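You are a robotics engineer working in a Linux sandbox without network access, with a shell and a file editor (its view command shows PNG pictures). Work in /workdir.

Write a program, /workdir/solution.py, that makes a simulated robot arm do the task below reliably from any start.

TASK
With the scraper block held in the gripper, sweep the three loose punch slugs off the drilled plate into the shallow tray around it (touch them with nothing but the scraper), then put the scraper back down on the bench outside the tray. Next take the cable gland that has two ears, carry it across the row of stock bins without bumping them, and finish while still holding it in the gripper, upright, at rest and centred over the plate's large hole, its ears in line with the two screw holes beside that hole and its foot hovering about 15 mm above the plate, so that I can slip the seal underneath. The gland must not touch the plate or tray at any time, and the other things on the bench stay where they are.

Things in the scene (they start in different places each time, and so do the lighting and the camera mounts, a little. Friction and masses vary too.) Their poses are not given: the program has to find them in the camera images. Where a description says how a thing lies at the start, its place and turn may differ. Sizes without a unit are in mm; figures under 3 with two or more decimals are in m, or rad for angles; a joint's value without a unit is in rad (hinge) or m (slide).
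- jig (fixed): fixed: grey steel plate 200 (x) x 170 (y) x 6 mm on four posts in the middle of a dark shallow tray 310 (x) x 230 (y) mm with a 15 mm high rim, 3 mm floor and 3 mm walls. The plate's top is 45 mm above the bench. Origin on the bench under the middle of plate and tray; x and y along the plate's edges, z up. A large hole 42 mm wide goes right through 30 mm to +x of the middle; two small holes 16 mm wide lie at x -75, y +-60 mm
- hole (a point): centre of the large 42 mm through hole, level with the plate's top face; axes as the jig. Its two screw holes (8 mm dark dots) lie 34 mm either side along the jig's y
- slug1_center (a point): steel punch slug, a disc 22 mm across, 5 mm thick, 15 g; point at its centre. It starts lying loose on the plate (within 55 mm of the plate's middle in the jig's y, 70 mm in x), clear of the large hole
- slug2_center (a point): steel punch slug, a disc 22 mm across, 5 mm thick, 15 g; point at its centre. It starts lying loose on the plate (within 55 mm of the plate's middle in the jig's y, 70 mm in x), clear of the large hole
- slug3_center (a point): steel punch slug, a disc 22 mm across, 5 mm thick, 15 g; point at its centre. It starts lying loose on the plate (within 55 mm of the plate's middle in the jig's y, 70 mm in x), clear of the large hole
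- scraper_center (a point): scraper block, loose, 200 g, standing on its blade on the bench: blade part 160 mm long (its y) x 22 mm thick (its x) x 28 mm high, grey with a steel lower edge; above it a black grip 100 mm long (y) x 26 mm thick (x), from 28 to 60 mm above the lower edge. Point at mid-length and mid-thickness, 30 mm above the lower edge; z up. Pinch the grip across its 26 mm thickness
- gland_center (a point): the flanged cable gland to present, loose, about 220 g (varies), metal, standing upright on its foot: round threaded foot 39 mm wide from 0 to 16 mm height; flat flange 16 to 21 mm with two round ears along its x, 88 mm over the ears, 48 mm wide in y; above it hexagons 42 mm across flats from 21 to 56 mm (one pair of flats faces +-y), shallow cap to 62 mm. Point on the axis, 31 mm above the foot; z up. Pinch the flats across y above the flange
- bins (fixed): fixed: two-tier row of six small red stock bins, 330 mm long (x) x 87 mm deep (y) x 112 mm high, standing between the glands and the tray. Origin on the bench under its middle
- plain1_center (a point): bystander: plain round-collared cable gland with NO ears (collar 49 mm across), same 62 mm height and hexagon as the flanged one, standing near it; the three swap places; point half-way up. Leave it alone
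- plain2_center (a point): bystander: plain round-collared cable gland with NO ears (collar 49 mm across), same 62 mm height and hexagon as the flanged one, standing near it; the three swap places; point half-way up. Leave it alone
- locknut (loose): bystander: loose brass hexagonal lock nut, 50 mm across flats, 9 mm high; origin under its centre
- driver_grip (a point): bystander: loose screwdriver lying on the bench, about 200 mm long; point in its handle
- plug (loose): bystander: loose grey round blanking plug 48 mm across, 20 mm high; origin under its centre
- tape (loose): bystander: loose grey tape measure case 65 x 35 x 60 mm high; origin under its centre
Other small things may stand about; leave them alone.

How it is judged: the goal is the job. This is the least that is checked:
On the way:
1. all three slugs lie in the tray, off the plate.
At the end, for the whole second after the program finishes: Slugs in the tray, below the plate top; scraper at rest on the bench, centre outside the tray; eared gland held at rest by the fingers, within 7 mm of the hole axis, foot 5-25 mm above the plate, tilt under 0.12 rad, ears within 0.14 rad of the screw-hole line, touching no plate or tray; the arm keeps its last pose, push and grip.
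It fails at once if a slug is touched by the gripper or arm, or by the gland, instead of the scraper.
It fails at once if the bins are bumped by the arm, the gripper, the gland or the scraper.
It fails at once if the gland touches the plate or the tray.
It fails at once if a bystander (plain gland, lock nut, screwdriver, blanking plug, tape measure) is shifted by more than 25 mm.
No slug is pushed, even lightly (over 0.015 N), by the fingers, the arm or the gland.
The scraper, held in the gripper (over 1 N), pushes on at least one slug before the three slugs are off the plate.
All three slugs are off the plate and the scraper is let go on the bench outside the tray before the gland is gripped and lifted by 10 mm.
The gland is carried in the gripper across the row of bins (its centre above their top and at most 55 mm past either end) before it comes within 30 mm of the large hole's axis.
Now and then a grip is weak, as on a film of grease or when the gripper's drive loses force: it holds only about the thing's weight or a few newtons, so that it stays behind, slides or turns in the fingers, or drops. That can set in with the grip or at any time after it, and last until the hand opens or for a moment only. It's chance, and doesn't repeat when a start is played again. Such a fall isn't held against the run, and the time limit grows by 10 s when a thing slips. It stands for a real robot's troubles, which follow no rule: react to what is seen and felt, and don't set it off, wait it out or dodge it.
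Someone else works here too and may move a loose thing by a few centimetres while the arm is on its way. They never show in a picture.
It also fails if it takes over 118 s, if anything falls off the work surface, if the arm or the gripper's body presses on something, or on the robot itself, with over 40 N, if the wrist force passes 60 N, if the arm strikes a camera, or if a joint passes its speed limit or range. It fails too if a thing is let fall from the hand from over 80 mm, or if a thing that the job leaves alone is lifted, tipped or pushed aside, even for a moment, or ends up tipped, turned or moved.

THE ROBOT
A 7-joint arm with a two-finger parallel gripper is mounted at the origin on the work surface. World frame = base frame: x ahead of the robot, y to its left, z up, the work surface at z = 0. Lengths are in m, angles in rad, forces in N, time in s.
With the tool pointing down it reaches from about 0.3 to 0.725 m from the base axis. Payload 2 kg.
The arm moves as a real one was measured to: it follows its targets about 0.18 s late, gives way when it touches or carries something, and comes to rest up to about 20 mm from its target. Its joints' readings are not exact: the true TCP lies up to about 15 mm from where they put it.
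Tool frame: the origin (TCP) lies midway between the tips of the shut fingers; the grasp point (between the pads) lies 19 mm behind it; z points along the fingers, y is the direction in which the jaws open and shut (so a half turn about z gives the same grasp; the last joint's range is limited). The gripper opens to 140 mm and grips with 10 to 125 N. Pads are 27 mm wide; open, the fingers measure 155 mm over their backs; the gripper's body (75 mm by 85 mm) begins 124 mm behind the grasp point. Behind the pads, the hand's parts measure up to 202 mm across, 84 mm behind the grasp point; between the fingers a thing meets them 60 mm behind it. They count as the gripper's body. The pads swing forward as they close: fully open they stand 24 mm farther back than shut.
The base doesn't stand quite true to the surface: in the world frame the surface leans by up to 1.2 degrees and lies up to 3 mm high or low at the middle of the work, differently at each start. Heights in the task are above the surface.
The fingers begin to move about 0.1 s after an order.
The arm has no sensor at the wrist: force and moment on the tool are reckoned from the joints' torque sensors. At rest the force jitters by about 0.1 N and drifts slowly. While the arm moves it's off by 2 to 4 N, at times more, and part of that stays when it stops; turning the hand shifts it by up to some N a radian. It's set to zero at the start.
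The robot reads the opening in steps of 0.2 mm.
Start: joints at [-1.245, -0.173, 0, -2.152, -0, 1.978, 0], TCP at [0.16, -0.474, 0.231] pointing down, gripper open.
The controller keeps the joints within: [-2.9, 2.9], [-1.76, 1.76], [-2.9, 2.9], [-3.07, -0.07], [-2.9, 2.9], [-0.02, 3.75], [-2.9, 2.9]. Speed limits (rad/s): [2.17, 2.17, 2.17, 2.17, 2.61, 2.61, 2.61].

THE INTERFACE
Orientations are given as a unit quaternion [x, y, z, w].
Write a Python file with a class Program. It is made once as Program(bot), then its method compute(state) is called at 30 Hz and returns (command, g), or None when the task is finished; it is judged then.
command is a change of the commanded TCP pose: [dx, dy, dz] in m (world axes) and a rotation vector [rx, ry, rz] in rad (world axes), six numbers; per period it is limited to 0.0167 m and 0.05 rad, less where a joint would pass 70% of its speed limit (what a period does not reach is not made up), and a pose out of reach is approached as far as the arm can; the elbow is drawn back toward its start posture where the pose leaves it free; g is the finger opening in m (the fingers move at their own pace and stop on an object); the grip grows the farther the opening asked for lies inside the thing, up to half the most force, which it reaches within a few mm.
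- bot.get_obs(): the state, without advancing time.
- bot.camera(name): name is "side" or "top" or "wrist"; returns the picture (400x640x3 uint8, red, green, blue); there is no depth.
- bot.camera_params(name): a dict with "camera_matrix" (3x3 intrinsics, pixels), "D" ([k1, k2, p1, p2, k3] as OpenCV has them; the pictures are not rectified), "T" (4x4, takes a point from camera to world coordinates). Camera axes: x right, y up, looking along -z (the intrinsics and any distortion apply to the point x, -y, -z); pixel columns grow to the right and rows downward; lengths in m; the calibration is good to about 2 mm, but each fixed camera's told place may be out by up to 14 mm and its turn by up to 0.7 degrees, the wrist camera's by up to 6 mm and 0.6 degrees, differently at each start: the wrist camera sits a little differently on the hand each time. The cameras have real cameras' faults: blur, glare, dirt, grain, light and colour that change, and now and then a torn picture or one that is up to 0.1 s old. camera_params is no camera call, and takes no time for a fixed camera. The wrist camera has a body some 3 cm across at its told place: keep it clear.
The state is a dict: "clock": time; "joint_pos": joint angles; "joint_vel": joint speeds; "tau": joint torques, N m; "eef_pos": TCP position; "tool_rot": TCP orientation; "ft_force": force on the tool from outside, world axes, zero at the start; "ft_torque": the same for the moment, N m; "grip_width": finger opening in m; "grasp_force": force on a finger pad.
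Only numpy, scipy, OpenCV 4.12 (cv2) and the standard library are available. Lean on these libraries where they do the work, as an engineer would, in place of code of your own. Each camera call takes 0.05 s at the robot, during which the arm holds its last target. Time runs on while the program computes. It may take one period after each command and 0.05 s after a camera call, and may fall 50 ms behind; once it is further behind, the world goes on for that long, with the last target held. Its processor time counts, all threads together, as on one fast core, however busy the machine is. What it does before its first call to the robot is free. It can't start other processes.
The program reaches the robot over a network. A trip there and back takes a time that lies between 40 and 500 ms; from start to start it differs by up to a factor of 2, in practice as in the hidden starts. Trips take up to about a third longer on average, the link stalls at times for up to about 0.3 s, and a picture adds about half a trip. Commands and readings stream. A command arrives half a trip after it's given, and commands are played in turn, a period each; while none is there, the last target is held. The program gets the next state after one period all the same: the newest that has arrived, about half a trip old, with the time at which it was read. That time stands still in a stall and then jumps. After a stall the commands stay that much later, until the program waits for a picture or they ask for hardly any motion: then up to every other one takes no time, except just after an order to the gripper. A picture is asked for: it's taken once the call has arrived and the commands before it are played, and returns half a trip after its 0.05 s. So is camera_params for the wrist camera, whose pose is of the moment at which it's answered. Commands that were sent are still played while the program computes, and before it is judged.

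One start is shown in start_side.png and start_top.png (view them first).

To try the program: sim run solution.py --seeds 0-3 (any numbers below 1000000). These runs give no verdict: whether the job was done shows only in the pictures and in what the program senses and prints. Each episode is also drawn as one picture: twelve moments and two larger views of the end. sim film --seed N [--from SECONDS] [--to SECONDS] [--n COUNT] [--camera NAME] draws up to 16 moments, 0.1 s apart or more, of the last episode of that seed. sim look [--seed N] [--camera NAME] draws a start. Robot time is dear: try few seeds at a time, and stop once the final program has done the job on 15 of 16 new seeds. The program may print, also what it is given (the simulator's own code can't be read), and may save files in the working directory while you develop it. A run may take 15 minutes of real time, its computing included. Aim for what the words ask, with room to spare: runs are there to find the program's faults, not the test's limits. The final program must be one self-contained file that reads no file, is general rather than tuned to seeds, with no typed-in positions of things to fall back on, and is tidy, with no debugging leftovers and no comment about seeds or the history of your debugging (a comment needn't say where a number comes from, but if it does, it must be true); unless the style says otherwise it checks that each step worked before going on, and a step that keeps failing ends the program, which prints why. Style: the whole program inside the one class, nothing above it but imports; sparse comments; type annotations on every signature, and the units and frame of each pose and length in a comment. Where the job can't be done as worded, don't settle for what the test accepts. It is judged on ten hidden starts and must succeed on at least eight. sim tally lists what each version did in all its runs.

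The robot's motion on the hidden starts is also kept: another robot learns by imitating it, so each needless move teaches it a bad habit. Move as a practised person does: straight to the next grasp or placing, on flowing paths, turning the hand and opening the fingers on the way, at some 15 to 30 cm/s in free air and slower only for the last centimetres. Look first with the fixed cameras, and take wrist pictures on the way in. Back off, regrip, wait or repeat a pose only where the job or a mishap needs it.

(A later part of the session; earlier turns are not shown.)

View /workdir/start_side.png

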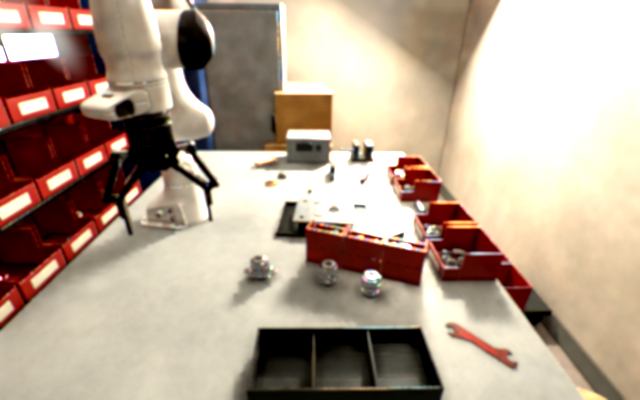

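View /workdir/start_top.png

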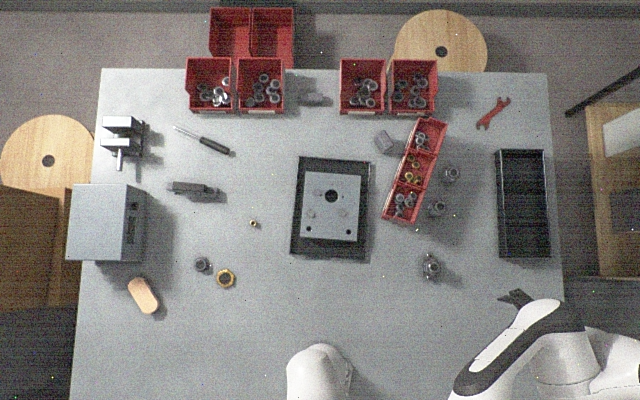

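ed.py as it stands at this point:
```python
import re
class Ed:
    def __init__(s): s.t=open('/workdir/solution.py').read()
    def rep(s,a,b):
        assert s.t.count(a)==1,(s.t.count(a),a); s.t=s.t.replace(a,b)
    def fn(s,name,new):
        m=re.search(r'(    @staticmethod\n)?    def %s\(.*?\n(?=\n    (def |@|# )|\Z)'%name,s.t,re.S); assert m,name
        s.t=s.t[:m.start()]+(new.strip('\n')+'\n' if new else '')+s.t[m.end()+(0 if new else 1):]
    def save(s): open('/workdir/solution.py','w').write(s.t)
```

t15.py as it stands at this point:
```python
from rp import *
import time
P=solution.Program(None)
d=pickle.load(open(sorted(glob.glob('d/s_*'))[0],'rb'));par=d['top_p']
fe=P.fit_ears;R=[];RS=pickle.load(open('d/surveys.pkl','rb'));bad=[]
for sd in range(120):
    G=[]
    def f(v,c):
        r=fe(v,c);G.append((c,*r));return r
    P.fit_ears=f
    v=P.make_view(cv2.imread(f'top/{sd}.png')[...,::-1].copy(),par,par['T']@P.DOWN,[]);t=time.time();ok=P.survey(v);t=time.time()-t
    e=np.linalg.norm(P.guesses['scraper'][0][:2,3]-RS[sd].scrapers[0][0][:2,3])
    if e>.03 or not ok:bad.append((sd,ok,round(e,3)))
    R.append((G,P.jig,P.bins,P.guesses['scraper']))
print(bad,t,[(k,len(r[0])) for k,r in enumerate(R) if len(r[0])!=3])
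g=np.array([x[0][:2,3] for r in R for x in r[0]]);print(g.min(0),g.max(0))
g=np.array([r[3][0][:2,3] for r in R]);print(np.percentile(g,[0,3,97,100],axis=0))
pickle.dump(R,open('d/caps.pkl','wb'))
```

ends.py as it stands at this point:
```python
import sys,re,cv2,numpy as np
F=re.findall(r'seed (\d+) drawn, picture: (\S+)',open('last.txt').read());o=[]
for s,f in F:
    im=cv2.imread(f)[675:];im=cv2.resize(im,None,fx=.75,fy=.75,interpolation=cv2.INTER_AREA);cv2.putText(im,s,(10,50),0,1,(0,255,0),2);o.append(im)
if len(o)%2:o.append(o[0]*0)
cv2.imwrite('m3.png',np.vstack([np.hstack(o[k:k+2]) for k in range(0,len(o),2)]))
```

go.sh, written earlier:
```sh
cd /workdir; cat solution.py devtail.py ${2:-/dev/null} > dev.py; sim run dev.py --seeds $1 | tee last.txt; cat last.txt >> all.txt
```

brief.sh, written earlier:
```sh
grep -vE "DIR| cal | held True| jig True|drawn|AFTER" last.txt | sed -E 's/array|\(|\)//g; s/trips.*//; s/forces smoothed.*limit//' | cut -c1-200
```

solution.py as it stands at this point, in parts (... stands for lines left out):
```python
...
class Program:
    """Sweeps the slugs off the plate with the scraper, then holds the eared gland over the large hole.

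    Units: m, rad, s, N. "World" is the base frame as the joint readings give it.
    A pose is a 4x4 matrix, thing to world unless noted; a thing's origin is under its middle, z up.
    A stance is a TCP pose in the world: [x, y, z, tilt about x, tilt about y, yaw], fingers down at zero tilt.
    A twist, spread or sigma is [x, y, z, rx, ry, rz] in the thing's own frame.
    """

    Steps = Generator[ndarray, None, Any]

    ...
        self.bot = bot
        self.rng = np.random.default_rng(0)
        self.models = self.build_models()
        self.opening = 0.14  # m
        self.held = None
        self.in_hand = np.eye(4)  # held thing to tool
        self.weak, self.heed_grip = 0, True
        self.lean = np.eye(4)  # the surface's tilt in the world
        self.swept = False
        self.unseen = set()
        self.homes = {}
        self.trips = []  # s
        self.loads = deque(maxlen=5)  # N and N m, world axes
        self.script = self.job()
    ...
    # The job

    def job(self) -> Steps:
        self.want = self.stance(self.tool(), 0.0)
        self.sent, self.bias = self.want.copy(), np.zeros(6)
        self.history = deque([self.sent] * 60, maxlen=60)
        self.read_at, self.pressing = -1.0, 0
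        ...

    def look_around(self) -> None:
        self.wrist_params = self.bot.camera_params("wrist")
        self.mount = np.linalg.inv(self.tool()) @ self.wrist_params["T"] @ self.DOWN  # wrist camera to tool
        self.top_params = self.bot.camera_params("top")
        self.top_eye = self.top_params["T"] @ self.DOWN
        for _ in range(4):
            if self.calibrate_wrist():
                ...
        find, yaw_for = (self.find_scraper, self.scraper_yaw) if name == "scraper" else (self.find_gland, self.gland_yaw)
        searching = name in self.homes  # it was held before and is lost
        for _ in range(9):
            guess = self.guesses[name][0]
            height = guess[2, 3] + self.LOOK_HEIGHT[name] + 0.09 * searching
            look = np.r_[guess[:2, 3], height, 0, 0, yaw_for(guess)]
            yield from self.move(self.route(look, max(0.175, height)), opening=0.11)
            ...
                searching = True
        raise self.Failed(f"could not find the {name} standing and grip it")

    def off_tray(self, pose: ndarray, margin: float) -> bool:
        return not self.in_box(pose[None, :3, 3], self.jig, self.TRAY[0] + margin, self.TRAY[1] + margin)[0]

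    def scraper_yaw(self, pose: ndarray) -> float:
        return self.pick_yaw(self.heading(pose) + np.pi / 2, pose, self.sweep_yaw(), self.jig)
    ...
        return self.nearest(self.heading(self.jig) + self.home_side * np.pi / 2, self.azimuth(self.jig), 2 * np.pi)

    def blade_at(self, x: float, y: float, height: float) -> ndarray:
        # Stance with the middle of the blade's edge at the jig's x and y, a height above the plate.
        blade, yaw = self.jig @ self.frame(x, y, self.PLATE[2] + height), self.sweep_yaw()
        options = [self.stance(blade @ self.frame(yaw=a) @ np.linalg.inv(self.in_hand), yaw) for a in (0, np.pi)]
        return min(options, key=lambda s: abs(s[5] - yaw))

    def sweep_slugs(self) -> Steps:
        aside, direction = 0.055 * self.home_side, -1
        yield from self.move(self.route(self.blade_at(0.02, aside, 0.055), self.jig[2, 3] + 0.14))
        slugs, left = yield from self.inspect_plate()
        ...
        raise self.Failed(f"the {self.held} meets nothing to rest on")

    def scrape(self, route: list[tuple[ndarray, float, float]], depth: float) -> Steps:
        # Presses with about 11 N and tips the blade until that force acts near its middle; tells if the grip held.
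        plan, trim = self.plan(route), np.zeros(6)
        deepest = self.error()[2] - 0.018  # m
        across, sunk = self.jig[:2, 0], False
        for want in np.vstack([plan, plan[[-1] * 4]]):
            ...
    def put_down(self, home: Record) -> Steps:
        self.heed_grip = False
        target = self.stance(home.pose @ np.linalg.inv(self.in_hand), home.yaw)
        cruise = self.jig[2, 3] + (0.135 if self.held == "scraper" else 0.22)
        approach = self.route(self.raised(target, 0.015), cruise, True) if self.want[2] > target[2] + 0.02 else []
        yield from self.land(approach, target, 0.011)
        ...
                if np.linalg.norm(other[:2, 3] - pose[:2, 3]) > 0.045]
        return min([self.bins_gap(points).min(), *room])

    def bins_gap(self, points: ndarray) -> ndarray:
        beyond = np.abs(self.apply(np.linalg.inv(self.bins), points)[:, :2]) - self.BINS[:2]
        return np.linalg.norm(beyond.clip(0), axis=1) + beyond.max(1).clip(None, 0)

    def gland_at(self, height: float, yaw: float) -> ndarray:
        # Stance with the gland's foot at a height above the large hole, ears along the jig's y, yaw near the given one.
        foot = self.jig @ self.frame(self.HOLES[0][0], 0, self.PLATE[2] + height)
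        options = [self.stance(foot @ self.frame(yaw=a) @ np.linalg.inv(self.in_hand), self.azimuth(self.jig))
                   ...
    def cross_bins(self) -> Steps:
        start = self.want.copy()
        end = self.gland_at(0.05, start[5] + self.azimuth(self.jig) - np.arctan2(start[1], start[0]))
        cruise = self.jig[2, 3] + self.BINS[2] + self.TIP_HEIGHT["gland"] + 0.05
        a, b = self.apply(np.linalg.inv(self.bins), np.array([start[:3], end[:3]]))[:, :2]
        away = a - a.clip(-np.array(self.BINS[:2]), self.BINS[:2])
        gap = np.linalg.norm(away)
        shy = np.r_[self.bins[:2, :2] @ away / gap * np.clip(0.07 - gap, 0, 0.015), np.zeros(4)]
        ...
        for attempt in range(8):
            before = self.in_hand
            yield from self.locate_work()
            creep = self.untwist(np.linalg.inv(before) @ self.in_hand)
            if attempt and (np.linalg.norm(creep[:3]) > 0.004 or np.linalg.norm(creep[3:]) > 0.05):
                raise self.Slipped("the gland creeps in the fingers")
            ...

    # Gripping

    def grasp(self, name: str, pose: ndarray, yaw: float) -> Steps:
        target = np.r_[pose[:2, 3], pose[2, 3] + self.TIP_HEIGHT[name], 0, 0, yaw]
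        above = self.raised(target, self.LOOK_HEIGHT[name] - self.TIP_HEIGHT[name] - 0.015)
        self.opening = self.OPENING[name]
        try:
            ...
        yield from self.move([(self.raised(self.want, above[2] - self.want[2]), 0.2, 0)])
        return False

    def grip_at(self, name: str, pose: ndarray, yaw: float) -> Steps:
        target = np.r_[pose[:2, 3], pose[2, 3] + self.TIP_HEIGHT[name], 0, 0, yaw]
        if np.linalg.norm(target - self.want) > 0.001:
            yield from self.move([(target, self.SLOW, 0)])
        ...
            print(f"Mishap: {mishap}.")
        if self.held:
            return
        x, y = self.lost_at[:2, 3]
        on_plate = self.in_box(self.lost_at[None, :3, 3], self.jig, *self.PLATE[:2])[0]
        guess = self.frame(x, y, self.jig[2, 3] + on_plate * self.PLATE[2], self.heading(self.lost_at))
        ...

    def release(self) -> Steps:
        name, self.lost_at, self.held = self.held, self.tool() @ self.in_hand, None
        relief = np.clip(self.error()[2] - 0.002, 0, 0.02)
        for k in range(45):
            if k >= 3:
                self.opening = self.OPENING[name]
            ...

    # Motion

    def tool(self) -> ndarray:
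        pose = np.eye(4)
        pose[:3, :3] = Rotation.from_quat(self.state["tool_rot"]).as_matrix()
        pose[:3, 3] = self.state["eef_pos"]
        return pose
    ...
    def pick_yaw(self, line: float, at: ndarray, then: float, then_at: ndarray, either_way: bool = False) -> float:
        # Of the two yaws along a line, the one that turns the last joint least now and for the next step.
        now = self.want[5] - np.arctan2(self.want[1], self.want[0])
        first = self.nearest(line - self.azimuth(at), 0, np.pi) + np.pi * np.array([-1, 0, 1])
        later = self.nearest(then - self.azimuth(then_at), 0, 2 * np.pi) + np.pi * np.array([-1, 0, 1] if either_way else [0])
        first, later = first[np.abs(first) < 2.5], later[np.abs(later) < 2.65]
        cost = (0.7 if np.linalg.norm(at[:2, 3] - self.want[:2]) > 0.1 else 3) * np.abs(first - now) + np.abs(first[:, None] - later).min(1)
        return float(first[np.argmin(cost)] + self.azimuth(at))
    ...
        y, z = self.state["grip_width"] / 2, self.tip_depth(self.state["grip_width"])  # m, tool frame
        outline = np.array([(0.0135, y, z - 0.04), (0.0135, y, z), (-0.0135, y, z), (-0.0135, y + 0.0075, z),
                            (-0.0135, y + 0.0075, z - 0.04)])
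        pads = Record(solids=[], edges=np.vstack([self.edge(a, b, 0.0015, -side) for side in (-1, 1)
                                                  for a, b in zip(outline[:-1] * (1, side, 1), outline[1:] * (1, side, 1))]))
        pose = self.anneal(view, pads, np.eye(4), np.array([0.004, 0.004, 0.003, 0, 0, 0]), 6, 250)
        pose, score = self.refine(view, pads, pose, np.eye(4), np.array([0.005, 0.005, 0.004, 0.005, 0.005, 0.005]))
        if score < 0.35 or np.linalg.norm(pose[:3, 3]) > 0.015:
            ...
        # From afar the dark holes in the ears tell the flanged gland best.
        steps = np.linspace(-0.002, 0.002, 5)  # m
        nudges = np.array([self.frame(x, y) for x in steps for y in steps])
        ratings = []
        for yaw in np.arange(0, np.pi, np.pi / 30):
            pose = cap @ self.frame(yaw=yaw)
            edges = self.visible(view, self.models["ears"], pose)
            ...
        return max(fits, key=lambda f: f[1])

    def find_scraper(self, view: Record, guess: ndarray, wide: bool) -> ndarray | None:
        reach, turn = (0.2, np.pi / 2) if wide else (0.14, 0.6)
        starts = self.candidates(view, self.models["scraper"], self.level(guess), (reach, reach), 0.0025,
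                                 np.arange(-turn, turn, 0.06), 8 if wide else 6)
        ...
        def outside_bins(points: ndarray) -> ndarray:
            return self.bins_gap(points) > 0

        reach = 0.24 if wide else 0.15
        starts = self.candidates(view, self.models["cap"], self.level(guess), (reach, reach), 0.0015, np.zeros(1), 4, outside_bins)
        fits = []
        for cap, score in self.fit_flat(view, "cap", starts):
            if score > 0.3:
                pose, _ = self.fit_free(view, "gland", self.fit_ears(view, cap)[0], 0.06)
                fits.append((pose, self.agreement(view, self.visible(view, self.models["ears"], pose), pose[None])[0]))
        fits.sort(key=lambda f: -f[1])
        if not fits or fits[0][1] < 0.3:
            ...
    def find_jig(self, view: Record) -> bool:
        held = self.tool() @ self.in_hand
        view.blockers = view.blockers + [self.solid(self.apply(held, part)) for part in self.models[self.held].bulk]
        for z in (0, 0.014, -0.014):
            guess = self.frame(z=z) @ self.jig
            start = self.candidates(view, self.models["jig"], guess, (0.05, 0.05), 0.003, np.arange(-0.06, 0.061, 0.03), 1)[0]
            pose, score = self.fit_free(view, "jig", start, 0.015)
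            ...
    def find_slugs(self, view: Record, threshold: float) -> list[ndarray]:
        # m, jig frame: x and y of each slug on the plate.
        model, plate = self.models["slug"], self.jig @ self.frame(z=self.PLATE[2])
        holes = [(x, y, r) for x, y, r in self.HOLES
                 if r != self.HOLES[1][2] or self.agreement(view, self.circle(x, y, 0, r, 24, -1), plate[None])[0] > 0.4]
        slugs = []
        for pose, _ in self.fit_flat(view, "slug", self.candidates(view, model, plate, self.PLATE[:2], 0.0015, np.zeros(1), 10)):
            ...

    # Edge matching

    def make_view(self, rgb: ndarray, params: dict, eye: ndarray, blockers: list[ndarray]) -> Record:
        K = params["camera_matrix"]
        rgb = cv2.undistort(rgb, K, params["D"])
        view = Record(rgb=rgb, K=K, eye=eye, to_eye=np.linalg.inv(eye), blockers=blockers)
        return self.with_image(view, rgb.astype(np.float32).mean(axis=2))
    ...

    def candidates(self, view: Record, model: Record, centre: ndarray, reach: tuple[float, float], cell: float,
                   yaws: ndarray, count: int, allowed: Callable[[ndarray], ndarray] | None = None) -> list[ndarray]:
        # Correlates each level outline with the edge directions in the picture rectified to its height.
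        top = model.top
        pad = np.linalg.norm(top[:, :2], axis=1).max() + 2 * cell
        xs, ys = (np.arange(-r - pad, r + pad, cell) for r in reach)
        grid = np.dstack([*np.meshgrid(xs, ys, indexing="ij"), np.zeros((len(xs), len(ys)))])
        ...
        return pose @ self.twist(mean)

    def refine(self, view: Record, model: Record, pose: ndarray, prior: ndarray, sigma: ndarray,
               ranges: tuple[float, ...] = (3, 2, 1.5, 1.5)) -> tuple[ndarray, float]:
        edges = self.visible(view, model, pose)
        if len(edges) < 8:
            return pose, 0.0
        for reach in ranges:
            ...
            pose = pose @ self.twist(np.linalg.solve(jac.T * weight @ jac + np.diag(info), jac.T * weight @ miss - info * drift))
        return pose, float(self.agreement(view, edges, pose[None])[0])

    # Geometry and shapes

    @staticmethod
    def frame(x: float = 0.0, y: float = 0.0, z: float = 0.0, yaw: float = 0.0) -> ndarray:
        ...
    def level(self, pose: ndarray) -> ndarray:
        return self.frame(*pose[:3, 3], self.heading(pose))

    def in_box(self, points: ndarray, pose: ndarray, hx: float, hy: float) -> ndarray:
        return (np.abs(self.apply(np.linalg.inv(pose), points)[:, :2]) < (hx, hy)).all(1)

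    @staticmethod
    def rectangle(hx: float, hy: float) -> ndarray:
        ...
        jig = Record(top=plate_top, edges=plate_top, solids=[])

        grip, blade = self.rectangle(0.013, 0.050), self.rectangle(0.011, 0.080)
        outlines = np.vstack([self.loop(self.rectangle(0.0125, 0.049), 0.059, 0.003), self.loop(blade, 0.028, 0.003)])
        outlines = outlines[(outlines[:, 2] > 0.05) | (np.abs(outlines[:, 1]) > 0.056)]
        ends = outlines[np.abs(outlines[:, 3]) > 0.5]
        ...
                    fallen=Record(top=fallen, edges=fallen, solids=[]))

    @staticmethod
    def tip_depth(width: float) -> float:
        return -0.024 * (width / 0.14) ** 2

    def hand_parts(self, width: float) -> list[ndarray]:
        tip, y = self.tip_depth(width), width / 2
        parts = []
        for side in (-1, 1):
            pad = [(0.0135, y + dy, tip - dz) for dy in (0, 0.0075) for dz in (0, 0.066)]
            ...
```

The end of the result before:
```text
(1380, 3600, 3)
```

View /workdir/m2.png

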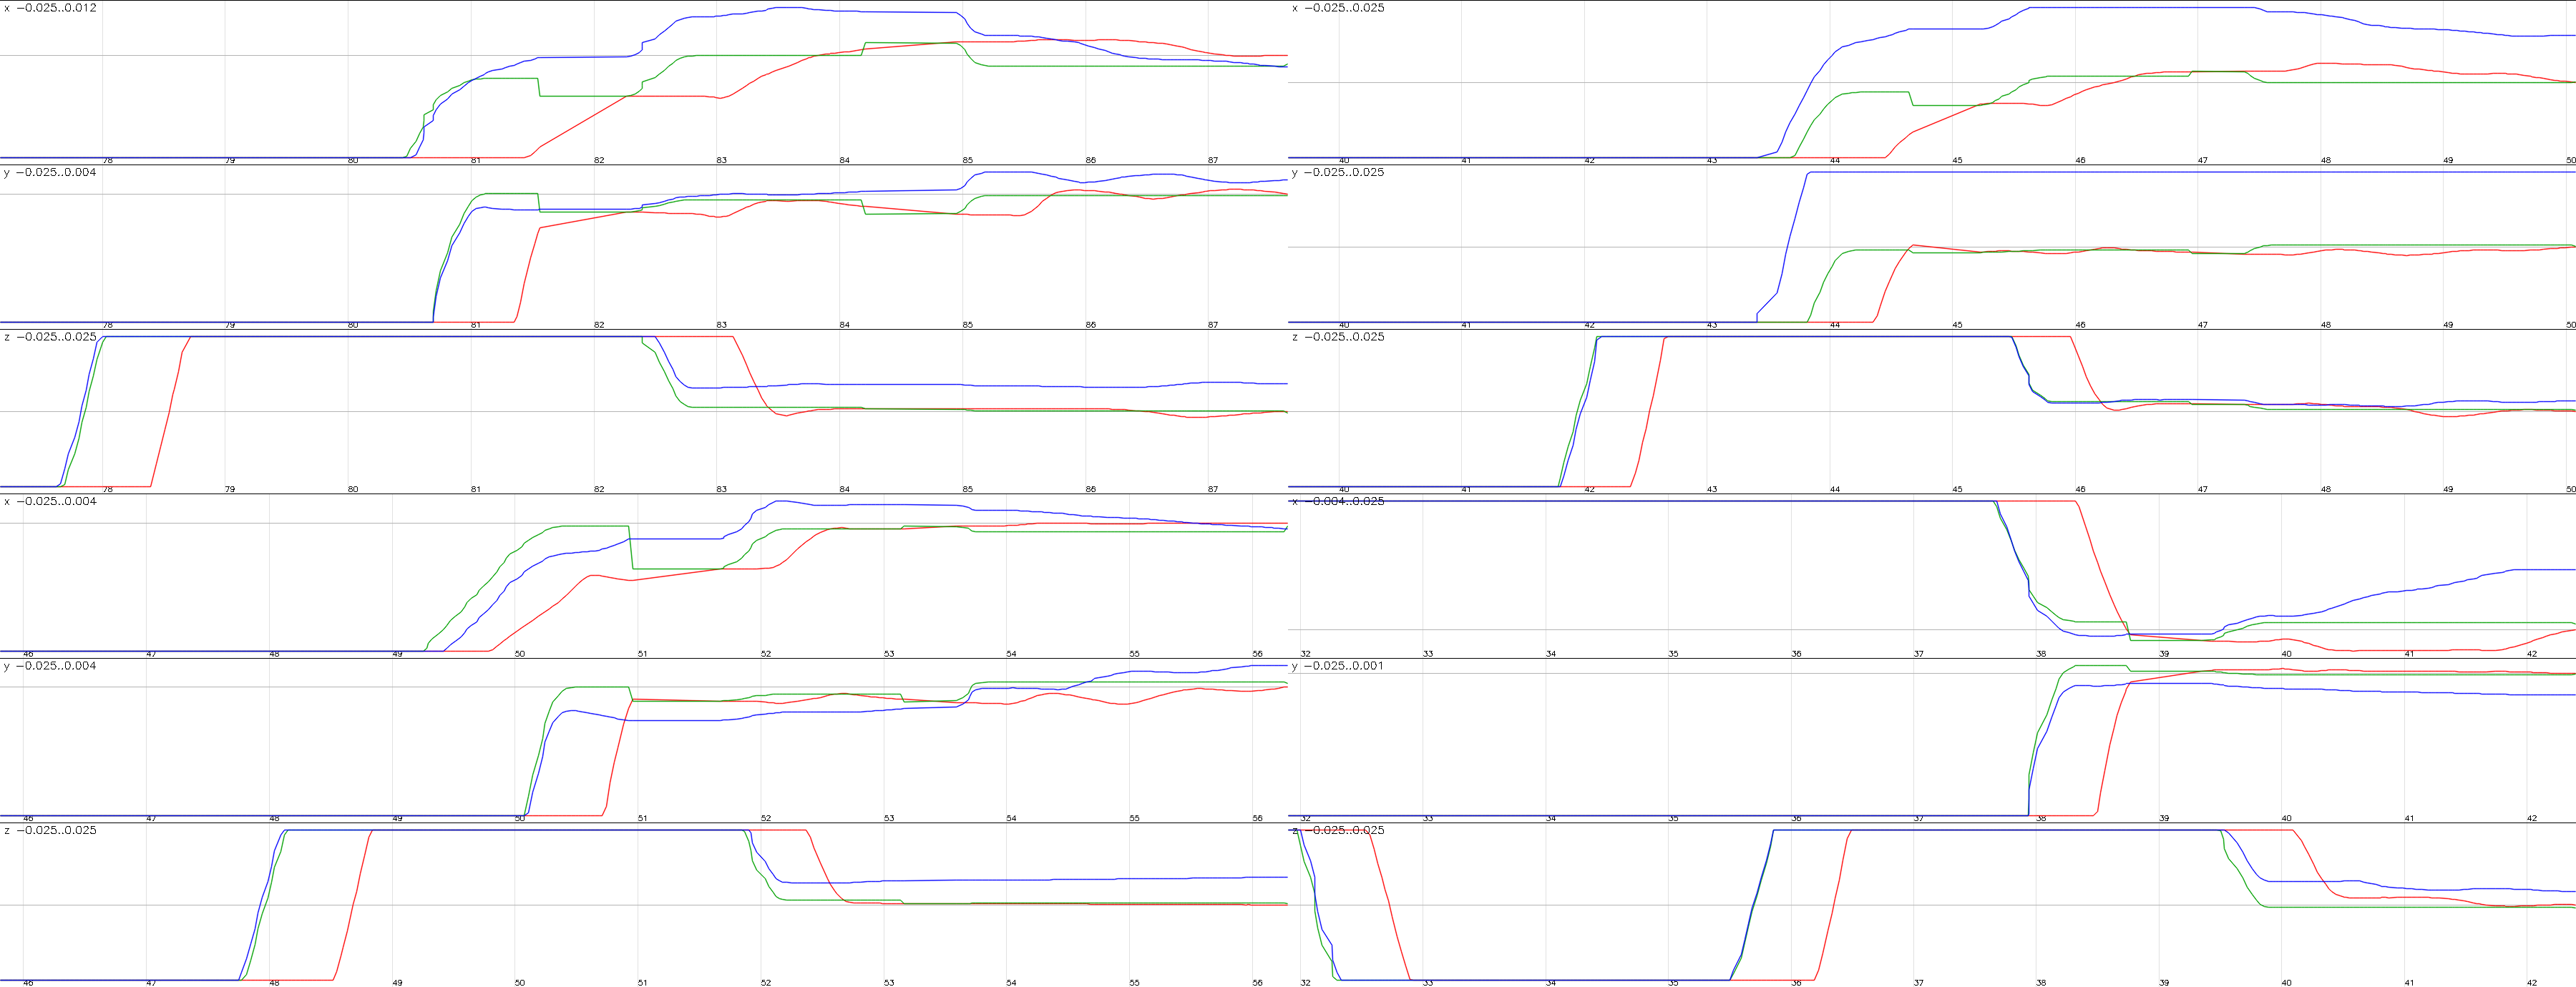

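```bash
cd /workdir && awk 'length>120{print NR": "$0}' solution.py; grep -n "    def " solution.py | wc -l; python3 -m pyflakes solution.py 2>&1 | head; python3 -m black --version 2>&1 | head -1
```

```text
126:         find, yaw_for = (self.find_scraper, self.scraper_yaw) if name == "scraper" else (self.find_gland, self.gland_yaw)
338:             if np.linalg.norm(error[:2]) < 0.0035 and abs(error[2]) < 0.0035 and np.linalg.norm(error[3:]) < 0.045 and not self.weak:
351:             yield from self.move([(above, 0.2, 0.02), (self.raised(target, 0.03), 0.2, 0), (target, self.SLOW, 0)], guard=9)
477:         later = self.nearest(then - self.azimuth(then_at), 0, 2 * np.pi) + np.pi * np.array([-1, 0, 1] if either_way else [0])
479:         cost = (0.7 if np.linalg.norm(at[:2, 3] - self.want[:2]) > 0.1 else 3) * np.abs(first - now) + np.abs(first[:, None] - later).min(1)
539:             path += [path[-1][-1] + t * (entry - path[-1][-1]), (1 - t) ** 2 * entry + 2 * t * (1 - t) * corner + t ** 2 * leave]
540:             limits += [np.full(40, speed), np.full(40, min(speed, max(0.1, np.sqrt(1.2 * radius))) if radius else speed)]
544:         ds = np.max([np.linalg.norm(d[:, :3], axis=1), 0.22 * np.linalg.norm(d[:, 3:], axis=1), 0.19 * np.abs(last_joint)], axis=0)
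614:                                                   for a, b in zip(outline[:-1] * (1, side, 1), outline[1:] * (1, side, 1))]))
634:         bins, bins_score = self.fit_bins(red, self.candidates(red, self.models["bins"], middle, reach, 0.008, half_turn, 3, reachable))
691:             ratings.append((pose, 0.6 * np.mean(holes or [0]) + 0.4 * outline - 2 * max(0, np.hypot(*cap[:2, 3]) - 0.73)))
710:         fits = [self.refine(view, model, self.anneal(view, model, p, spread, 3, 50), p, sigma, (1.5, 1)) for p in starts]
736:         pose, ends = self.match_ends(view, self.anneal(view, model, start, np.array([0.0015, 0.001, 0, 0, 0, 0.025])), start)
752:         return max(((p, self.agreement(view, self.visible(view, ears, p), p[None])[0]) for p in poses), key=lambda f: f[1])
759:             model = Record(solids=[], edges=np.vstack([self.edge(a, b, 0.008, 1) for a, b in zip(hull, np.roll(hull, -1, 0))]))
779:         starts = self.candidates(view, self.models["cap"], self.level(guess), (reach, reach), 0.0015, np.zeros(1), 4, outside_bins)
794:         self.bystanders = seen[1:] + [g for g in self.bystanders if all(np.linalg.norm(s[:2, 3] - g[:2, 3]) > 0.05 for s in seen)]
803:             start = self.candidates(view, self.models["jig"], guess, (0.05, 0.05), 0.003, np.arange(-0.06, 0.061, 0.03), 1)[0]
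834:                  if r != self.HOLES[1][2] or self.agreement(view, self.circle(x, y, 0, r, 24, -1), plate[None])[0] > 0.4]
836:         for pose, _ in self.fit_flat(view, "slug", self.candidates(view, model, plate, self.PLATE[:2], 0.0015, np.zeros(1), 10)):
841:                 plain &= (np.hypot(*(rim - (x, y)).T) > r + 0.003) & (r < 0.005 or np.hypot(*(local[:2, 3] - (x, y))) > 0.011)
842:             if plain.sum() >= 14 and self.agreement(view, edges[plain], pose[None])[0] > threshold + 0.012 * (28 - plain.sum()):
855:         slugs = [p[:2, 3] for p, score in self.fit_flat(view, "fallen", starts) if score > 0.6 and len(self.visible(view, model, p)) >= 15]
939:             layers.append((top[top[:, 2].round(4) == z], fft.fft2(ndimage.gaussian_filter(g if signed else g * g, 0.6), shape)))
982:             across = (self.sample(view.grad, uv[:, None] + offsets[:, None] * normal[:, None]) * normal[:, None]).sum(-1)
996:             pose = pose @ self.twist(np.linalg.solve(jac.T * weight @ jac + np.diag(info), jac.T * weight @ miss - info * drift))
1088:             top=np.vstack([outlines, ends]), ends=ends, beyond=beyond, sides=outlines[(np.abs(outlines[:, 4]) > 0.5) & (outlines[:, 2] > 0.05)],
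1091:             solids=[self.solid(self.prism(self.rectangle(0.0125, 0.049), 0.028, 0.059)), self.solid(self.prism(blade, 0, 0.028))])
1100:         body = [self.solid(self.prism(hexagon, 0.021, 0.056)), self.solid(self.prism(self.polygon(0.015, 12), 0.056, 0.062))]
1102:                        bulk=[self.prism(self.rectangle(0.030, 0.026), 0, 0.062), self.prism(self.rectangle(0.046, 0.012), 0.016, 0.021)])
106
python3.13: No module named black
```

```bash
cd /workdir && cp solution.py old2.py && python3 - <<'E'
from ed import Ed
import re
e=Ed();r=e.rep
r('''        find, yaw_for = (self.find_scraper, self.scraper_yaw) if name == "scraper" else (self.find_gland, self.gland_yaw)
''','''        find = self.find_scraper if name == "scraper" else self.find_gland
        yaw_for = self.scraper_yaw if name == "scraper" else self.gland_yaw
''')
r('''            if np.linalg.norm(error[:2]) < 0.0035 and abs(error[2]) < 0.0035 and np.linalg.norm(error[3:]) < 0.045 and not self.weak:
''','''            placed = max(np.linalg.norm(error[:2]), abs(error[2])) < 0.0035 and np.linalg.norm(error[3:]) < 0.045
            if placed and not self.weak:
''')
r('''        try:
            yield from self.move([(above, 0.2, 0.02), (self.raised(target, 0.03), 0.2, 0), (target, self.SLOW, 0)], guard=9)
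''','''        route = [(above, 0.2, 0.02), (self.raised(target, 0.03), 0.2, 0), (target, self.SLOW, 0)]
        try:
            yield from self.move(route, guard=9)
''')
r('''        first = self.nearest(line - self.azimuth(at), 0, np.pi) + np.pi * np.array([-1, 0, 1])
        later = self.nearest(then - self.azimuth(then_at), 0, 2 * np.pi) + np.pi * np.array([-1, 0, 1] if either_way else [0])
''','''        flips = np.pi * np.array([-1, 0, 1])
        first = self.nearest(line - self.azimuth(at), 0, np.pi) + flips
        later = self.nearest(then - self.azimuth(then_at), 0, 2 * np.pi) + flips * either_way
''')
r('''        cost = (0.7 if np.linalg.norm(at[:2, 3] - self.want[:2]) > 0.1 else 3) * np.abs(first - now) + np.abs(first[:, None] - later).min(1)
''','''        weight = 0.7 if np.linalg.norm(at[:2, 3] - self.want[:2]) > 0.1 else 3
        cost = weight * np.abs(first - now) + np.abs(first[:, None] - later).min(1)
''')
r('''            path += [path[-1][-1] + t * (entry - path[-1][-1]), (1 - t) ** 2 * entry + 2 * t * (1 - t) * corner + t ** 2 * leave]
            limits += [np.full(40, speed), np.full(40, min(speed, max(0.1, np.sqrt(1.2 * radius))) if radius else speed)]
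''','''            path += [path[-1][-1] + t * (entry - path[-1][-1]),
                     (1 - t) ** 2 * entry + 2 * t * (1 - t) * corner + t ** 2 * leave]
            cornering = min(speed, max(0.1, np.sqrt(1.2 * radius))) if radius else speed
            limits += [np.full(40, speed), np.full(40, cornering)]
''')
r('''0.22 * np.linalg.norm(d[:, 3:], axis=1), 0.19''','''0.22 * np.linalg.norm(d[:, 3:], axis=1),
                     0.19''')
r('''        pads = Record(solids=[], edges=np.vstack([self.edge(a, b, 0.0015, -side) for side in (-1, 1)
                                                  for a, b in zip(outline[:-1] * (1, side, 1), outline[1:] * (1, side, 1))]))
''','''        edges = [self.edge(a * (1, side, 1), b * (1, side, 1), 0.0015, -side)
                 for side in (-1, 1) for a, b in zip(outline, outline[1:])]
        pads = Record(solids=[], edges=np.vstack(edges))
''')
r('''        bins, bins_score = self.fit_bins(red, self.candidates(red, self.models["bins"], middle, reach, 0.008, half_turn, 3, reachable))
''','''        starts = self.candidates(red, self.models["bins"], middle, reach, 0.008, half_turn, 3, reachable)
        bins, bins_score = self.fit_bins(red, starts)
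''')
r('''            ratings.append((pose, 0.6 * np.mean(holes or [0]) + 0.4 * outline - 2 * max(0, np.hypot(*cap[:2, 3]) - 0.73)))
''','''            ratings.append((pose, 0.6 * np.mean(holes or [0]) + 0.4 * outline - 2 * out_of_reach))
''')
r('''        ratings = []
''','''        out_of_reach = max(0, np.hypot(*cap[:2, 3]) - 0.73)  # m
        ratings = []
''')
r('''        fits = [self.refine(view, model, self.anneal(view, model, p, spread, 3, 50), p, sigma, (1.5, 1)) for p in starts]
''','''        fits = [self.refine(view, model, self.anneal(view, model, start, spread, 3, 50), start, sigma, (1.5, 1))
                for start in starts]
''')
r('''        pose, ends = self.match_ends(view, self.anneal(view, model, start, np.array([0.0015, 0.001, 0, 0, 0, 0.025])), start)
''','''        pose = self.anneal(view, model, start, np.array([0.0015, 0.001, 0, 0, 0, 0.025]))
        pose, ends = self.match_ends(view, pose, start)
''')
e.fn('fit_ears','''
    def fit_ears(self, view: Record, cap: ndarray) -> ndarray:
        turns = [cap @ self.frame(yaw=a) for a in np.arange(0, np.pi, np.pi / 24)]
        scores = np.array([self.ear_score(view, pose) for pose in turns])
        peaks = [k for k in np.argsort(-scores) if scores[k] >= max(scores[k - 1], scores[(k + 1) % len(turns)])]
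        poses = [pose for pose, _ in self.fit_flat(view, "gland", [turns[k] for k in peaks[:3]])]
        return max(poses, key=lambda pose: self.ear_score(view, pose))

    def ear_score(self, view: Record, pose: ndarray) -> float:
        return float(self.agreement(view, self.visible(view, self.models["ears"], pose), pose[None])[0])
''')
r('self.fit_ears(view, cap)[0], 0.06)','self.fit_ears(view, cap), 0.06)')
r('''fits.append((pose, self.agreement(view, self.visible(view, self.models["ears"], pose), pose[None])[0]))''','''fits.append((pose, self.ear_score(view, pose)))''')
r('''            model = Record(solids=[], edges=np.vstack([self.edge(a, b, 0.008, 1) for a, b in zip(hull, np.roll(hull, -1, 0))]))
''','''            edges = [self.edge(a, b, 0.008, 1) for a, b in zip(hull, np.roll(hull, -1, 0))]
            model = Record(solids=[], edges=np.vstack(edges))
''')
r('''0.0015, np.zeros(1), 4, outside_bins)''','''0.0015,
                                 np.zeros(1), 4, outside_bins)''')
r('''        self.bystanders = seen[1:] + [g for g in self.bystanders if all(np.linalg.norm(s[:2, 3] - g[:2, 3]) > 0.05 for s in seen)]
''','''        others = [g for g in self.bystanders if all(np.linalg.norm(s[:2, 3] - g[:2, 3]) > 0.05 for s in seen)]
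        self.bystanders = seen[1:] + others
''')
r('''        for z in (0, 0.014, -0.014):
''','''        yaws = np.arange(-0.06, 0.061, 0.03)
        for z in (0, 0.014, -0.014):
''')
r('0.003, np.arange(-0.06, 0.061, 0.03), 1)[0]','0.003, yaws, 1)[0]')
r('''        holes = [(x, y, r) for x, y, r in self.HOLES
                 if r != self.HOLES[1][2] or self.agreement(''','''        holes = [(x, y, r) for x, y, r in self.HOLES if r != self.HOLES[1][2]
                 or self.agreement(''')
r('''        for pose, _ in self.fit_flat(view, "slug", self.candidates(view, model, plate, self.PLATE[:2], 0.0015, np.zeros(1), 10)):
''','''        starts = self.candidates(view, model, plate, self.PLATE[:2], 0.0015, np.zeros(1), 10)
        for pose, _ in self.fit_flat(view, "slug", starts):
''')
r('''                plain &= (np.hypot(*(rim - (x, y)).T) > r + 0.003) & (r < 0.005 or np.hypot(*(local[:2, 3] - (x, y))) > 0.011)
            if plain.sum() >= 14 and self.agreement(view, edges[plain], pose[None])[0] > threshold + 0.012 * (28 - plain.sum()):
''','''                plain &= np.hypot(*(rim - (x, y)).T) > r + 0.003
                plain &= r < 0.005 or np.hypot(*(local[:2, 3] - (x, y))) > 0.011
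            needed = threshold + 0.012 * (28 - plain.sum())
            if plain.sum() >= 14 and self.agreement(view, edges[plain], pose[None])[0] > needed:
''')
r('''"fallen", starts) if score''','''"fallen", starts)
                 if score''')
r('''            layers.append((top[top[:, 2].round(4) == z], fft.fft2(ndimage.gaussian_filter(g if signed else g * g, 0.6), shape)))
''','''            spectrum = fft.fft2(ndimage.gaussian_filter(g if signed else g * g, 0.6), shape)
            layers.append((top[top[:, 2].round(4) == z], spectrum))
''')
r('''            across = (self.sample(view.grad, uv[:, None] + offsets[:, None] * normal[:, None]) * normal[:, None]).sum(-1)
''','''            grad = self.sample(view.grad, uv[:, None] + offsets[:, None] * normal[:, None])
            across = (grad * normal[:, None]).sum(-1)
''')
r('''            pose = pose @ self.twist(np.linalg.solve(jac.T * weight @ jac + np.diag(info), jac.T * weight @ miss - info * drift))
''','''            change = np.linalg.solve(jac.T * weight @ jac + np.diag(info), jac.T * weight @ miss - info * drift)
            pose = pose @ self.twist(change)
''')
r('''beyond=beyond, sides=outlines''','''beyond=beyond,
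            sides=outlines''')
r('''        outlines = np.vstack([self.loop(self.rectangle(0.0125, 0.049), 0.059, 0.003), self''','''        crown = self.rectangle(0.0125, 0.049)  # the grip's rounded top edge
        outlines = np.vstack([self.loop(crown, 0.059, 0.003), self''')
r('self.prism(self.rectangle(0.0125, 0.049), 0.028, 0.059)','self.prism(crown, 0.028, 0.059)')
r('''0.021, 0.056)), self.solid(''','''0.021, 0.056)),
                self.solid(''')
r('''0, 0.062), self.prism(self.rectangle(0.046''','''0, 0.062),
                             self.prism(self.rectangle(0.046''')
r('''    Units: m, rad, s, N. "World" is the base frame as the joint readings give it.
    A pose is a 4x4 matrix, thing to world unless noted; a thing's origin is under its middle, z up.
''','''    Units throughout: m, rad, s, N. "World" is the base frame as the joint readings give it.
    Points, heights, yaws and poses are in the world unless a comment names another frame.
    A pose is a 4x4 matrix from thing to world; a thing's origin is under its middle, z up.
''')
r('''    A twist, spread or sigma is [x, y, z, rx, ry, rz] in the thing's own frame.
''','''    A twist, spread or sigma is [x, y, z, rx, ry, rz] in the thing's own frame.
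    Methods that return Steps are generators: they yield one command a period.
''')
# units and frames
r('self.opening = 0.14  # m','self.opening = 0.14  # m, between the pads')
r('self.in_hand = np.eye(4)  # held thing to tool','self.in_hand = np.eye(4)  # m, pose of the held thing in the tool frame')
r('self.homes = {}','self.homes = {}  # m and rad, world: pose and hand yaw at which each thing was picked up')
r('self.trips = []  # s','self.trips = []  # s, network round trips')
r('''        self.want = self.stance(self.tool(), 0.0)
        self.sent, self.bias = self.want.copy(), np.zeros(6)''','''        self.want = self.stance(self.tool(), 0.0)  # m and rad, world: where the TCP should be
        self.sent, self.bias = self.want.copy(), np.zeros(6)  # m and rad, world: its target, and its offset from that''')
r('@ self.DOWN  # wrist camera to tool','@ self.DOWN  # m, camera to tool')
r('self.top_eye = self.top_params["T"] @ self.DOWN','self.top_eye = self.top_params["T"] @ self.DOWN  # m, camera to world')
r('''            guess = self.guesses[name][0]
''','''            guess = self.guesses[name][0]  # m, world
''')
r('''def off_tray(self, pose: ndarray, margin: float) -> bool:
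''','''def off_tray(self, pose: ndarray, margin: float) -> bool:
        # pose: m, world; margin: m, beyond the tray's rim
''')
r("# Stance with the middle of the blade's edge at the jig's x and y, a height above the plate.","# Stance with the middle of the blade's edge at x and y (m, jig frame), a height (m) above the plate.")
r('aside, direction = 0.055 * self.home_side, -1','aside, direction = 0.055 * self.home_side, -1  # m, jig y; sign along the jig\'s x')
r('''        # Presses with about 11 N and tips the blade until that force acts near its middle; tells if the grip held.
''','''        # Presses with about 11 N and tips the blade until that force acts near its middle; tells if the grip held.
        # depth: m, the route's height above the plate, negative.
''')
r('(0.135 if self.held == "scraper" else 0.22)','(0.135 if self.held == "scraper" else 0.22)  # m, world z')
r('''    def bins_gap(self, points: ndarray) -> ndarray:
''','''    def bins_gap(self, points: ndarray) -> ndarray:
        # m, level distance from world points to the bins.
''')
r("# Stance with the gland's foot at a height above the large hole, ears along the jig's y, yaw near the given one.","# Stance near the given yaw with the foot a height (m) above the large hole, ears along the jig's y.")
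r('self.TIP_HEIGHT["gland"] + 0.05\n','self.TIP_HEIGHT["gland"] + 0.05  # m, world z\n')
r('np.array([start[:3], end[:3]]))[:, :2]\n','np.array([start[:3], end[:3]]))[:, :2]  # m, bins frame\n')
r('creep = self.untwist(np.linalg.inv(before) @ self.in_hand)','creep = self.untwist(np.linalg.inv(before) @ self.in_hand)  # m and rad, gland frame')
r('''yaw: float) -> Steps:
        target = np.r_[pose[:2, 3], pose[2, 3] + self.TIP_HEIGHT[name], 0, 0, yaw]
        above''','''yaw: float) -> Steps:
        target = np.r_[pose[:2, 3], pose[2, 3] + self.TIP_HEIGHT[name], 0, 0, yaw]  # m and rad, world
        above''')
r('''0, 0, yaw]
        if np.linalg.norm(target''','''0, 0, yaw]  # m and rad, world
        if np.linalg.norm(target''')
r('x, y = self.lost_at[:2, 3]','x, y = self.lost_at[:2, 3]  # m, world')
r('0.002, 0, 0.02)\n','0.002, 0, 0.02)  # m, world z\n')
r('''    def tool(self) -> ndarray:
        pose = np.eye(4)
''','''    def tool(self) -> ndarray:
        pose = np.eye(4)  # m, tool to world
''')
r('reach, turn = (0.2, np.pi / 2) if wide else (0.14, 0.6)','reach, turn = (0.2, np.pi / 2) if wide else (0.14, 0.6)  # m and rad, about the guess')
r('reach = 0.24 if wide else 0.15','reach = 0.24 if wide else 0.15  # m, about the guess')
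r('''blockers: list[ndarray]) -> Record:
''','''blockers: list[ndarray]) -> Record:
        # eye: m, camera to world, z ahead; blockers: m, world, face planes of convex things that hide the scene.
''')
r('''        # Correlates each level outline with the edge directions in the picture rectified to its height.
''','''        # Correlates each level outline with the edge directions in the picture rectified to its height.
        # reach and cell: m, in the frame of the centre pose.
''')
r('''ranges: tuple[float, ...] = (3, 2, 1.5, 1.5)) -> tuple[ndarray, float]:
''','''ranges: tuple[float, ...] = (3, 2, 1.5, 1.5)) -> tuple[ndarray, float]:
        # Gauss-Newton steps onto the nearest picture edges; ranges: pixels searched across each edge.
''')
r('''    def tip_depth(width: float) -> float:
''','''    def tip_depth(width: float) -> float:
        # m, tool z of the fingertips at an opening (m).
''')
r('''    def hand_parts(self, width: float) -> list[ndarray]:
''','''    def hand_parts(self, width: float) -> list[ndarray]:
        # m, tool frame: corners of each finger's pad and link.
''')
r('''    def in_box(self, points: ndarray, pose: ndarray, hx: float, hy: float) -> ndarray:
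''','''    def in_box(self, points: ndarray, pose: ndarray, hx: float, hy: float) -> ndarray:
        # hx, hy: m, half sizes in the pose's frame.
''')
r('    # Geometry and shapes\n','    # Geometry and shapes (m and rad, in the frame of the caller\'s points)\n')
e.save()
E
awk 'length>120{print NR": "$0}' solution.py; python3 - <<'E'
import ast
t=ast.parse(open('/workdir/solution.py').read())
for n in ast.walk(t):
    if isinstance(n,ast.FunctionDef):
        if n.returns is None or any(a.annotation is None and a.arg!='self' for a in n.args.args): print('unannotated',n.name)
src=open('/workdir/solution.py').read()
for n in ast.walk(t):
    if isinstance(n,ast.FunctionDef) and src.count(n.name)<2: print('unused',n.name)
print([type(n).__name__ for n in t.body])
E
sed -i "s/P.fit_ears/P.rate_ears/g" t15.py; OMP_NUM_THREADS=1 python3 t15.py; bash go.sh 200-203 >/dev/null; bash brief.sh; python3 ends.py
```

View /workdir/m3.png

```text
unused __init__
unused compute
['ImportFrom', 'ImportFrom', 'ImportFrom', 'ImportFrom', 'Import', 'Import', 'ImportFrom', 'ImportFrom', 'ImportFrom', 'ImportFrom', 'ClassDef']
[(54, True, np.float64(0.062)), (74, True, np.float64(0.28))] 0.7828307151794434 [(5, 2), (13, 2), (29, 4), (52, 2), (72, 4), (88, 2)]
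[ 0.2875 -0.5196] [0.7341 0.3101]
[[0.3461 0.2193]
 [0.3758 0.2461]
 [0.6144 0.4509]
 [0.6579 0.4855]]
seed 200: ran 36.17 s, 0.82 s of it while the program computed
  peaks : {'wrist_N': 10.01, 'joint_speed': 0.57}
  printed:
    5.6 scraper [0.4945, 0.293 , 0.0059], [-0.0011, -0.0211, -0.0156], [0.5919] 
    7.6 grasp scraper True err [ 0.002   0.0005  0.0022 -0.0053  0.0025  0.001 ] w 0.0237 F 62.8
    10.2 slugs [[25.0, 50.0], [-44.0, 32.0], [67.0, -23.0]] tray 0
    11.8 land scraper dz -0.0022 [ 1.9 -1.   5.1 -0.4 -0.3  0. ]
    16.4 slugs [] tray 3
    18.9 land scraper dz 0.0030 [-2.  -0.6  5.  -0.   0.  -0.2]
    24.3 gland [ 0.5511, -0.4561,  0.0088], [0.0031, 0.0023, 0.0916], [0.6453], 'room', [0.041, 0.053, 0.031]
    26.5 grasp gland True err [ 0.0004 -0.0008  0.0017  0.0022  0.005  -0.001 ] w 0.0398 F 63.8
    31.0    FOOT [-0.0117 -0.0043  0.0507 -0.0066 -0.0153 -1.5405]
    34.1    FOOT [ 0.0029 -0.002   0.0152  0.     -0.0039 -1.59  ]
    34.8    FOOT [ 0.0027 -0.0019  0.0149  0.0007 -0.004  -1.5879]
    Done: the gland hovers over the large hole.
seed 201: ran 42.64 s, 0.89 s of it while the program computed
  peaks : {'wrist_N': 19.11, 'joint_speed': 0.31}
  printed:
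    6.9 scraper [0.449 , 0.4191, 0.0067], [ 0.0235, -0.012 ,  0.0204], [0.5802] 
    9.2 grasp scraper True err [ 0.0026  0.0015  0.0005 -0.0043  0.0005 -0.001 ] w 0.0239 F 62.8
    12.4 slugs [[-45.0, 20.0], [-76.0, -33.0]] tray 0
    14.3 land scraper dz -0.0020 [ 0.7 -3.   5.4  0.   0.2  0.1]
    19.1 slugs [] tray 3
    21.9 land scraper dz 0.0050 [-0.4  0.5  4.2 -0.6 -0.1 -0.1]
    27.7 gland [ 0.371 , -0.4331, -0.0021], [-0.0074, -0.0139,  0.039 ], [0.7261], 'room', [0.087, 0.084, 0.075]
    29.9 grasp gland True err [ 0.0037 -0.0032  0.0026  0.0032  0.0058 -0.0057] w 0.0396 F 63.2
    34.3    FOOT [-0.0105 -0.0007  0.052   0.0004 -0.0087  1.6024]
    36.8    FOOT [ 0.0039 -0.0032  0.0152 -0.0053  0.0199  1.5686]
    40.1    FOOT [ 0.0008 -0.0006  0.0142  0.0001  0.0032  1.5646]
    41.2    FOOT [ 0.0003 -0.0006  0.0141  0.0003  0.0026  1.5657]
    Done: the gland hovers over the large hole.
seed 202: ran 38.37 s, 0.99 s of it while the program computed
  peaks : {'wrist_N': 15.37, 'joint_speed': 0.42}
  printed:
    6.5 scraper [0.4249, 0.3491, 0.0012], [0.008 , 0.0023, 0.0013], [0.5913] 
    8.5 grasp scraper True err [ 0.0035  0.0024  0.0036 -0.0044  0.0026  0.0017] w 0.0237 F 62.7
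    11.6 slugs [[73.0, -39.0], [-21.0, 6.0], [-51.0, 49.0]] tray 0
    13.2 land scraper dz -0.0058 [ 1.2 -1.7  3.6 -0.  -0.2 -0.2]
    17.7 slugs [] tray 3
    20.4 land scraper dz 0.0019 [-1.1 -1.6  4.  -0.7  0.2  0. ]
    25.1 gland [ 0.6642, -0.2418,  0.0073], [-0.0028,  0.0005,  0.0194], [0.5037], 'room', [0.061, 0.016, 0.022]
    27.1 grasp gland True err [ 0.0012 -0.0004  0.0032  0.0005  0.0042 -0.0046] w 0.0393 F 62.9
    31.2    FOOT [-0.0082  0.0001  0.0453  0.0053  0.0036  1.592 ]
    33.2    FOOT [ 0.0018 -0.005   0.0146 -0.0096  0.0161  1.5717]
    36.3    FOOT [ 0.0006 -0.0006  0.0143 -0.0032  0.0039  1.5646]
    37.0    FOOT [ 0.0005 -0.0009  0.0145 -0.0029  0.0036  1.5661]
    Done: the gland hovers over the large hole.
seed 203: ran 47.19 s, 1.01 s of it while the program computed
  peaks : {'wrist_N': 15.39, 'joint_speed': 0.57}; upsets: ['scraper was moved 23 mm at 5.7 s']
  printed:
    6.7 scraper [0.3654, 0.3798, 0.0042], [ 0.0053, -0.0038, -0.022 ], [0.6174] 
    8.9 grasp scraper True err [ 0.0028  0.0043  0.0022 -0.0026  0.0092  0.0035] w 0.0235 F 63.3
    12.3 slugs [[-34.0, -7.0], [-74.0, 47.0]] tray 0
    14.2 land scraper dz -0.0023 [ 0.3 -0.8  5.9 -0.2  0.1  0. ]
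    19.0 slugs [] tray 3
    22.0 land scraper dz -0.0028 [-1.2 -0.9  4.2 -0.2 -0.2  0. ]
    27.4 gland [ 0.4685, -0.2917,  0.0101], [-0.0029, -0.    , -0.0249], [0.6009], 'room', [0.055, 0.066, 0.064]
    29.6 grasp gland True err [ 0.0039 -0.0023  0.0019  0.0004  0.0049 -0.006 ] w 0.0396 F 63.4
    Mishap: the grip on the gland went weak.
    32.1 land gland dz 0.0033 [-0.1  0.   3.6  0.2 -0.2 -0.1]
    38.1    FOOT [-0.0066 -0.0074  0.0521 -0.0107  0.0122  1.5665]
    41.9    FOOT [ 0.007  -0.0005  0.0152  0.0042  0.0016  1.5628]
    44.2    FOOT [ 0.0005  0.0004  0.0155 -0.0016  0.0002  1.5705]
    45.7    FOOT [-0.0001  0.0004  0.0158 -0.0017 -0.0011  1.5704]
    Done: the gland hovers over the large hole.
4 run
```

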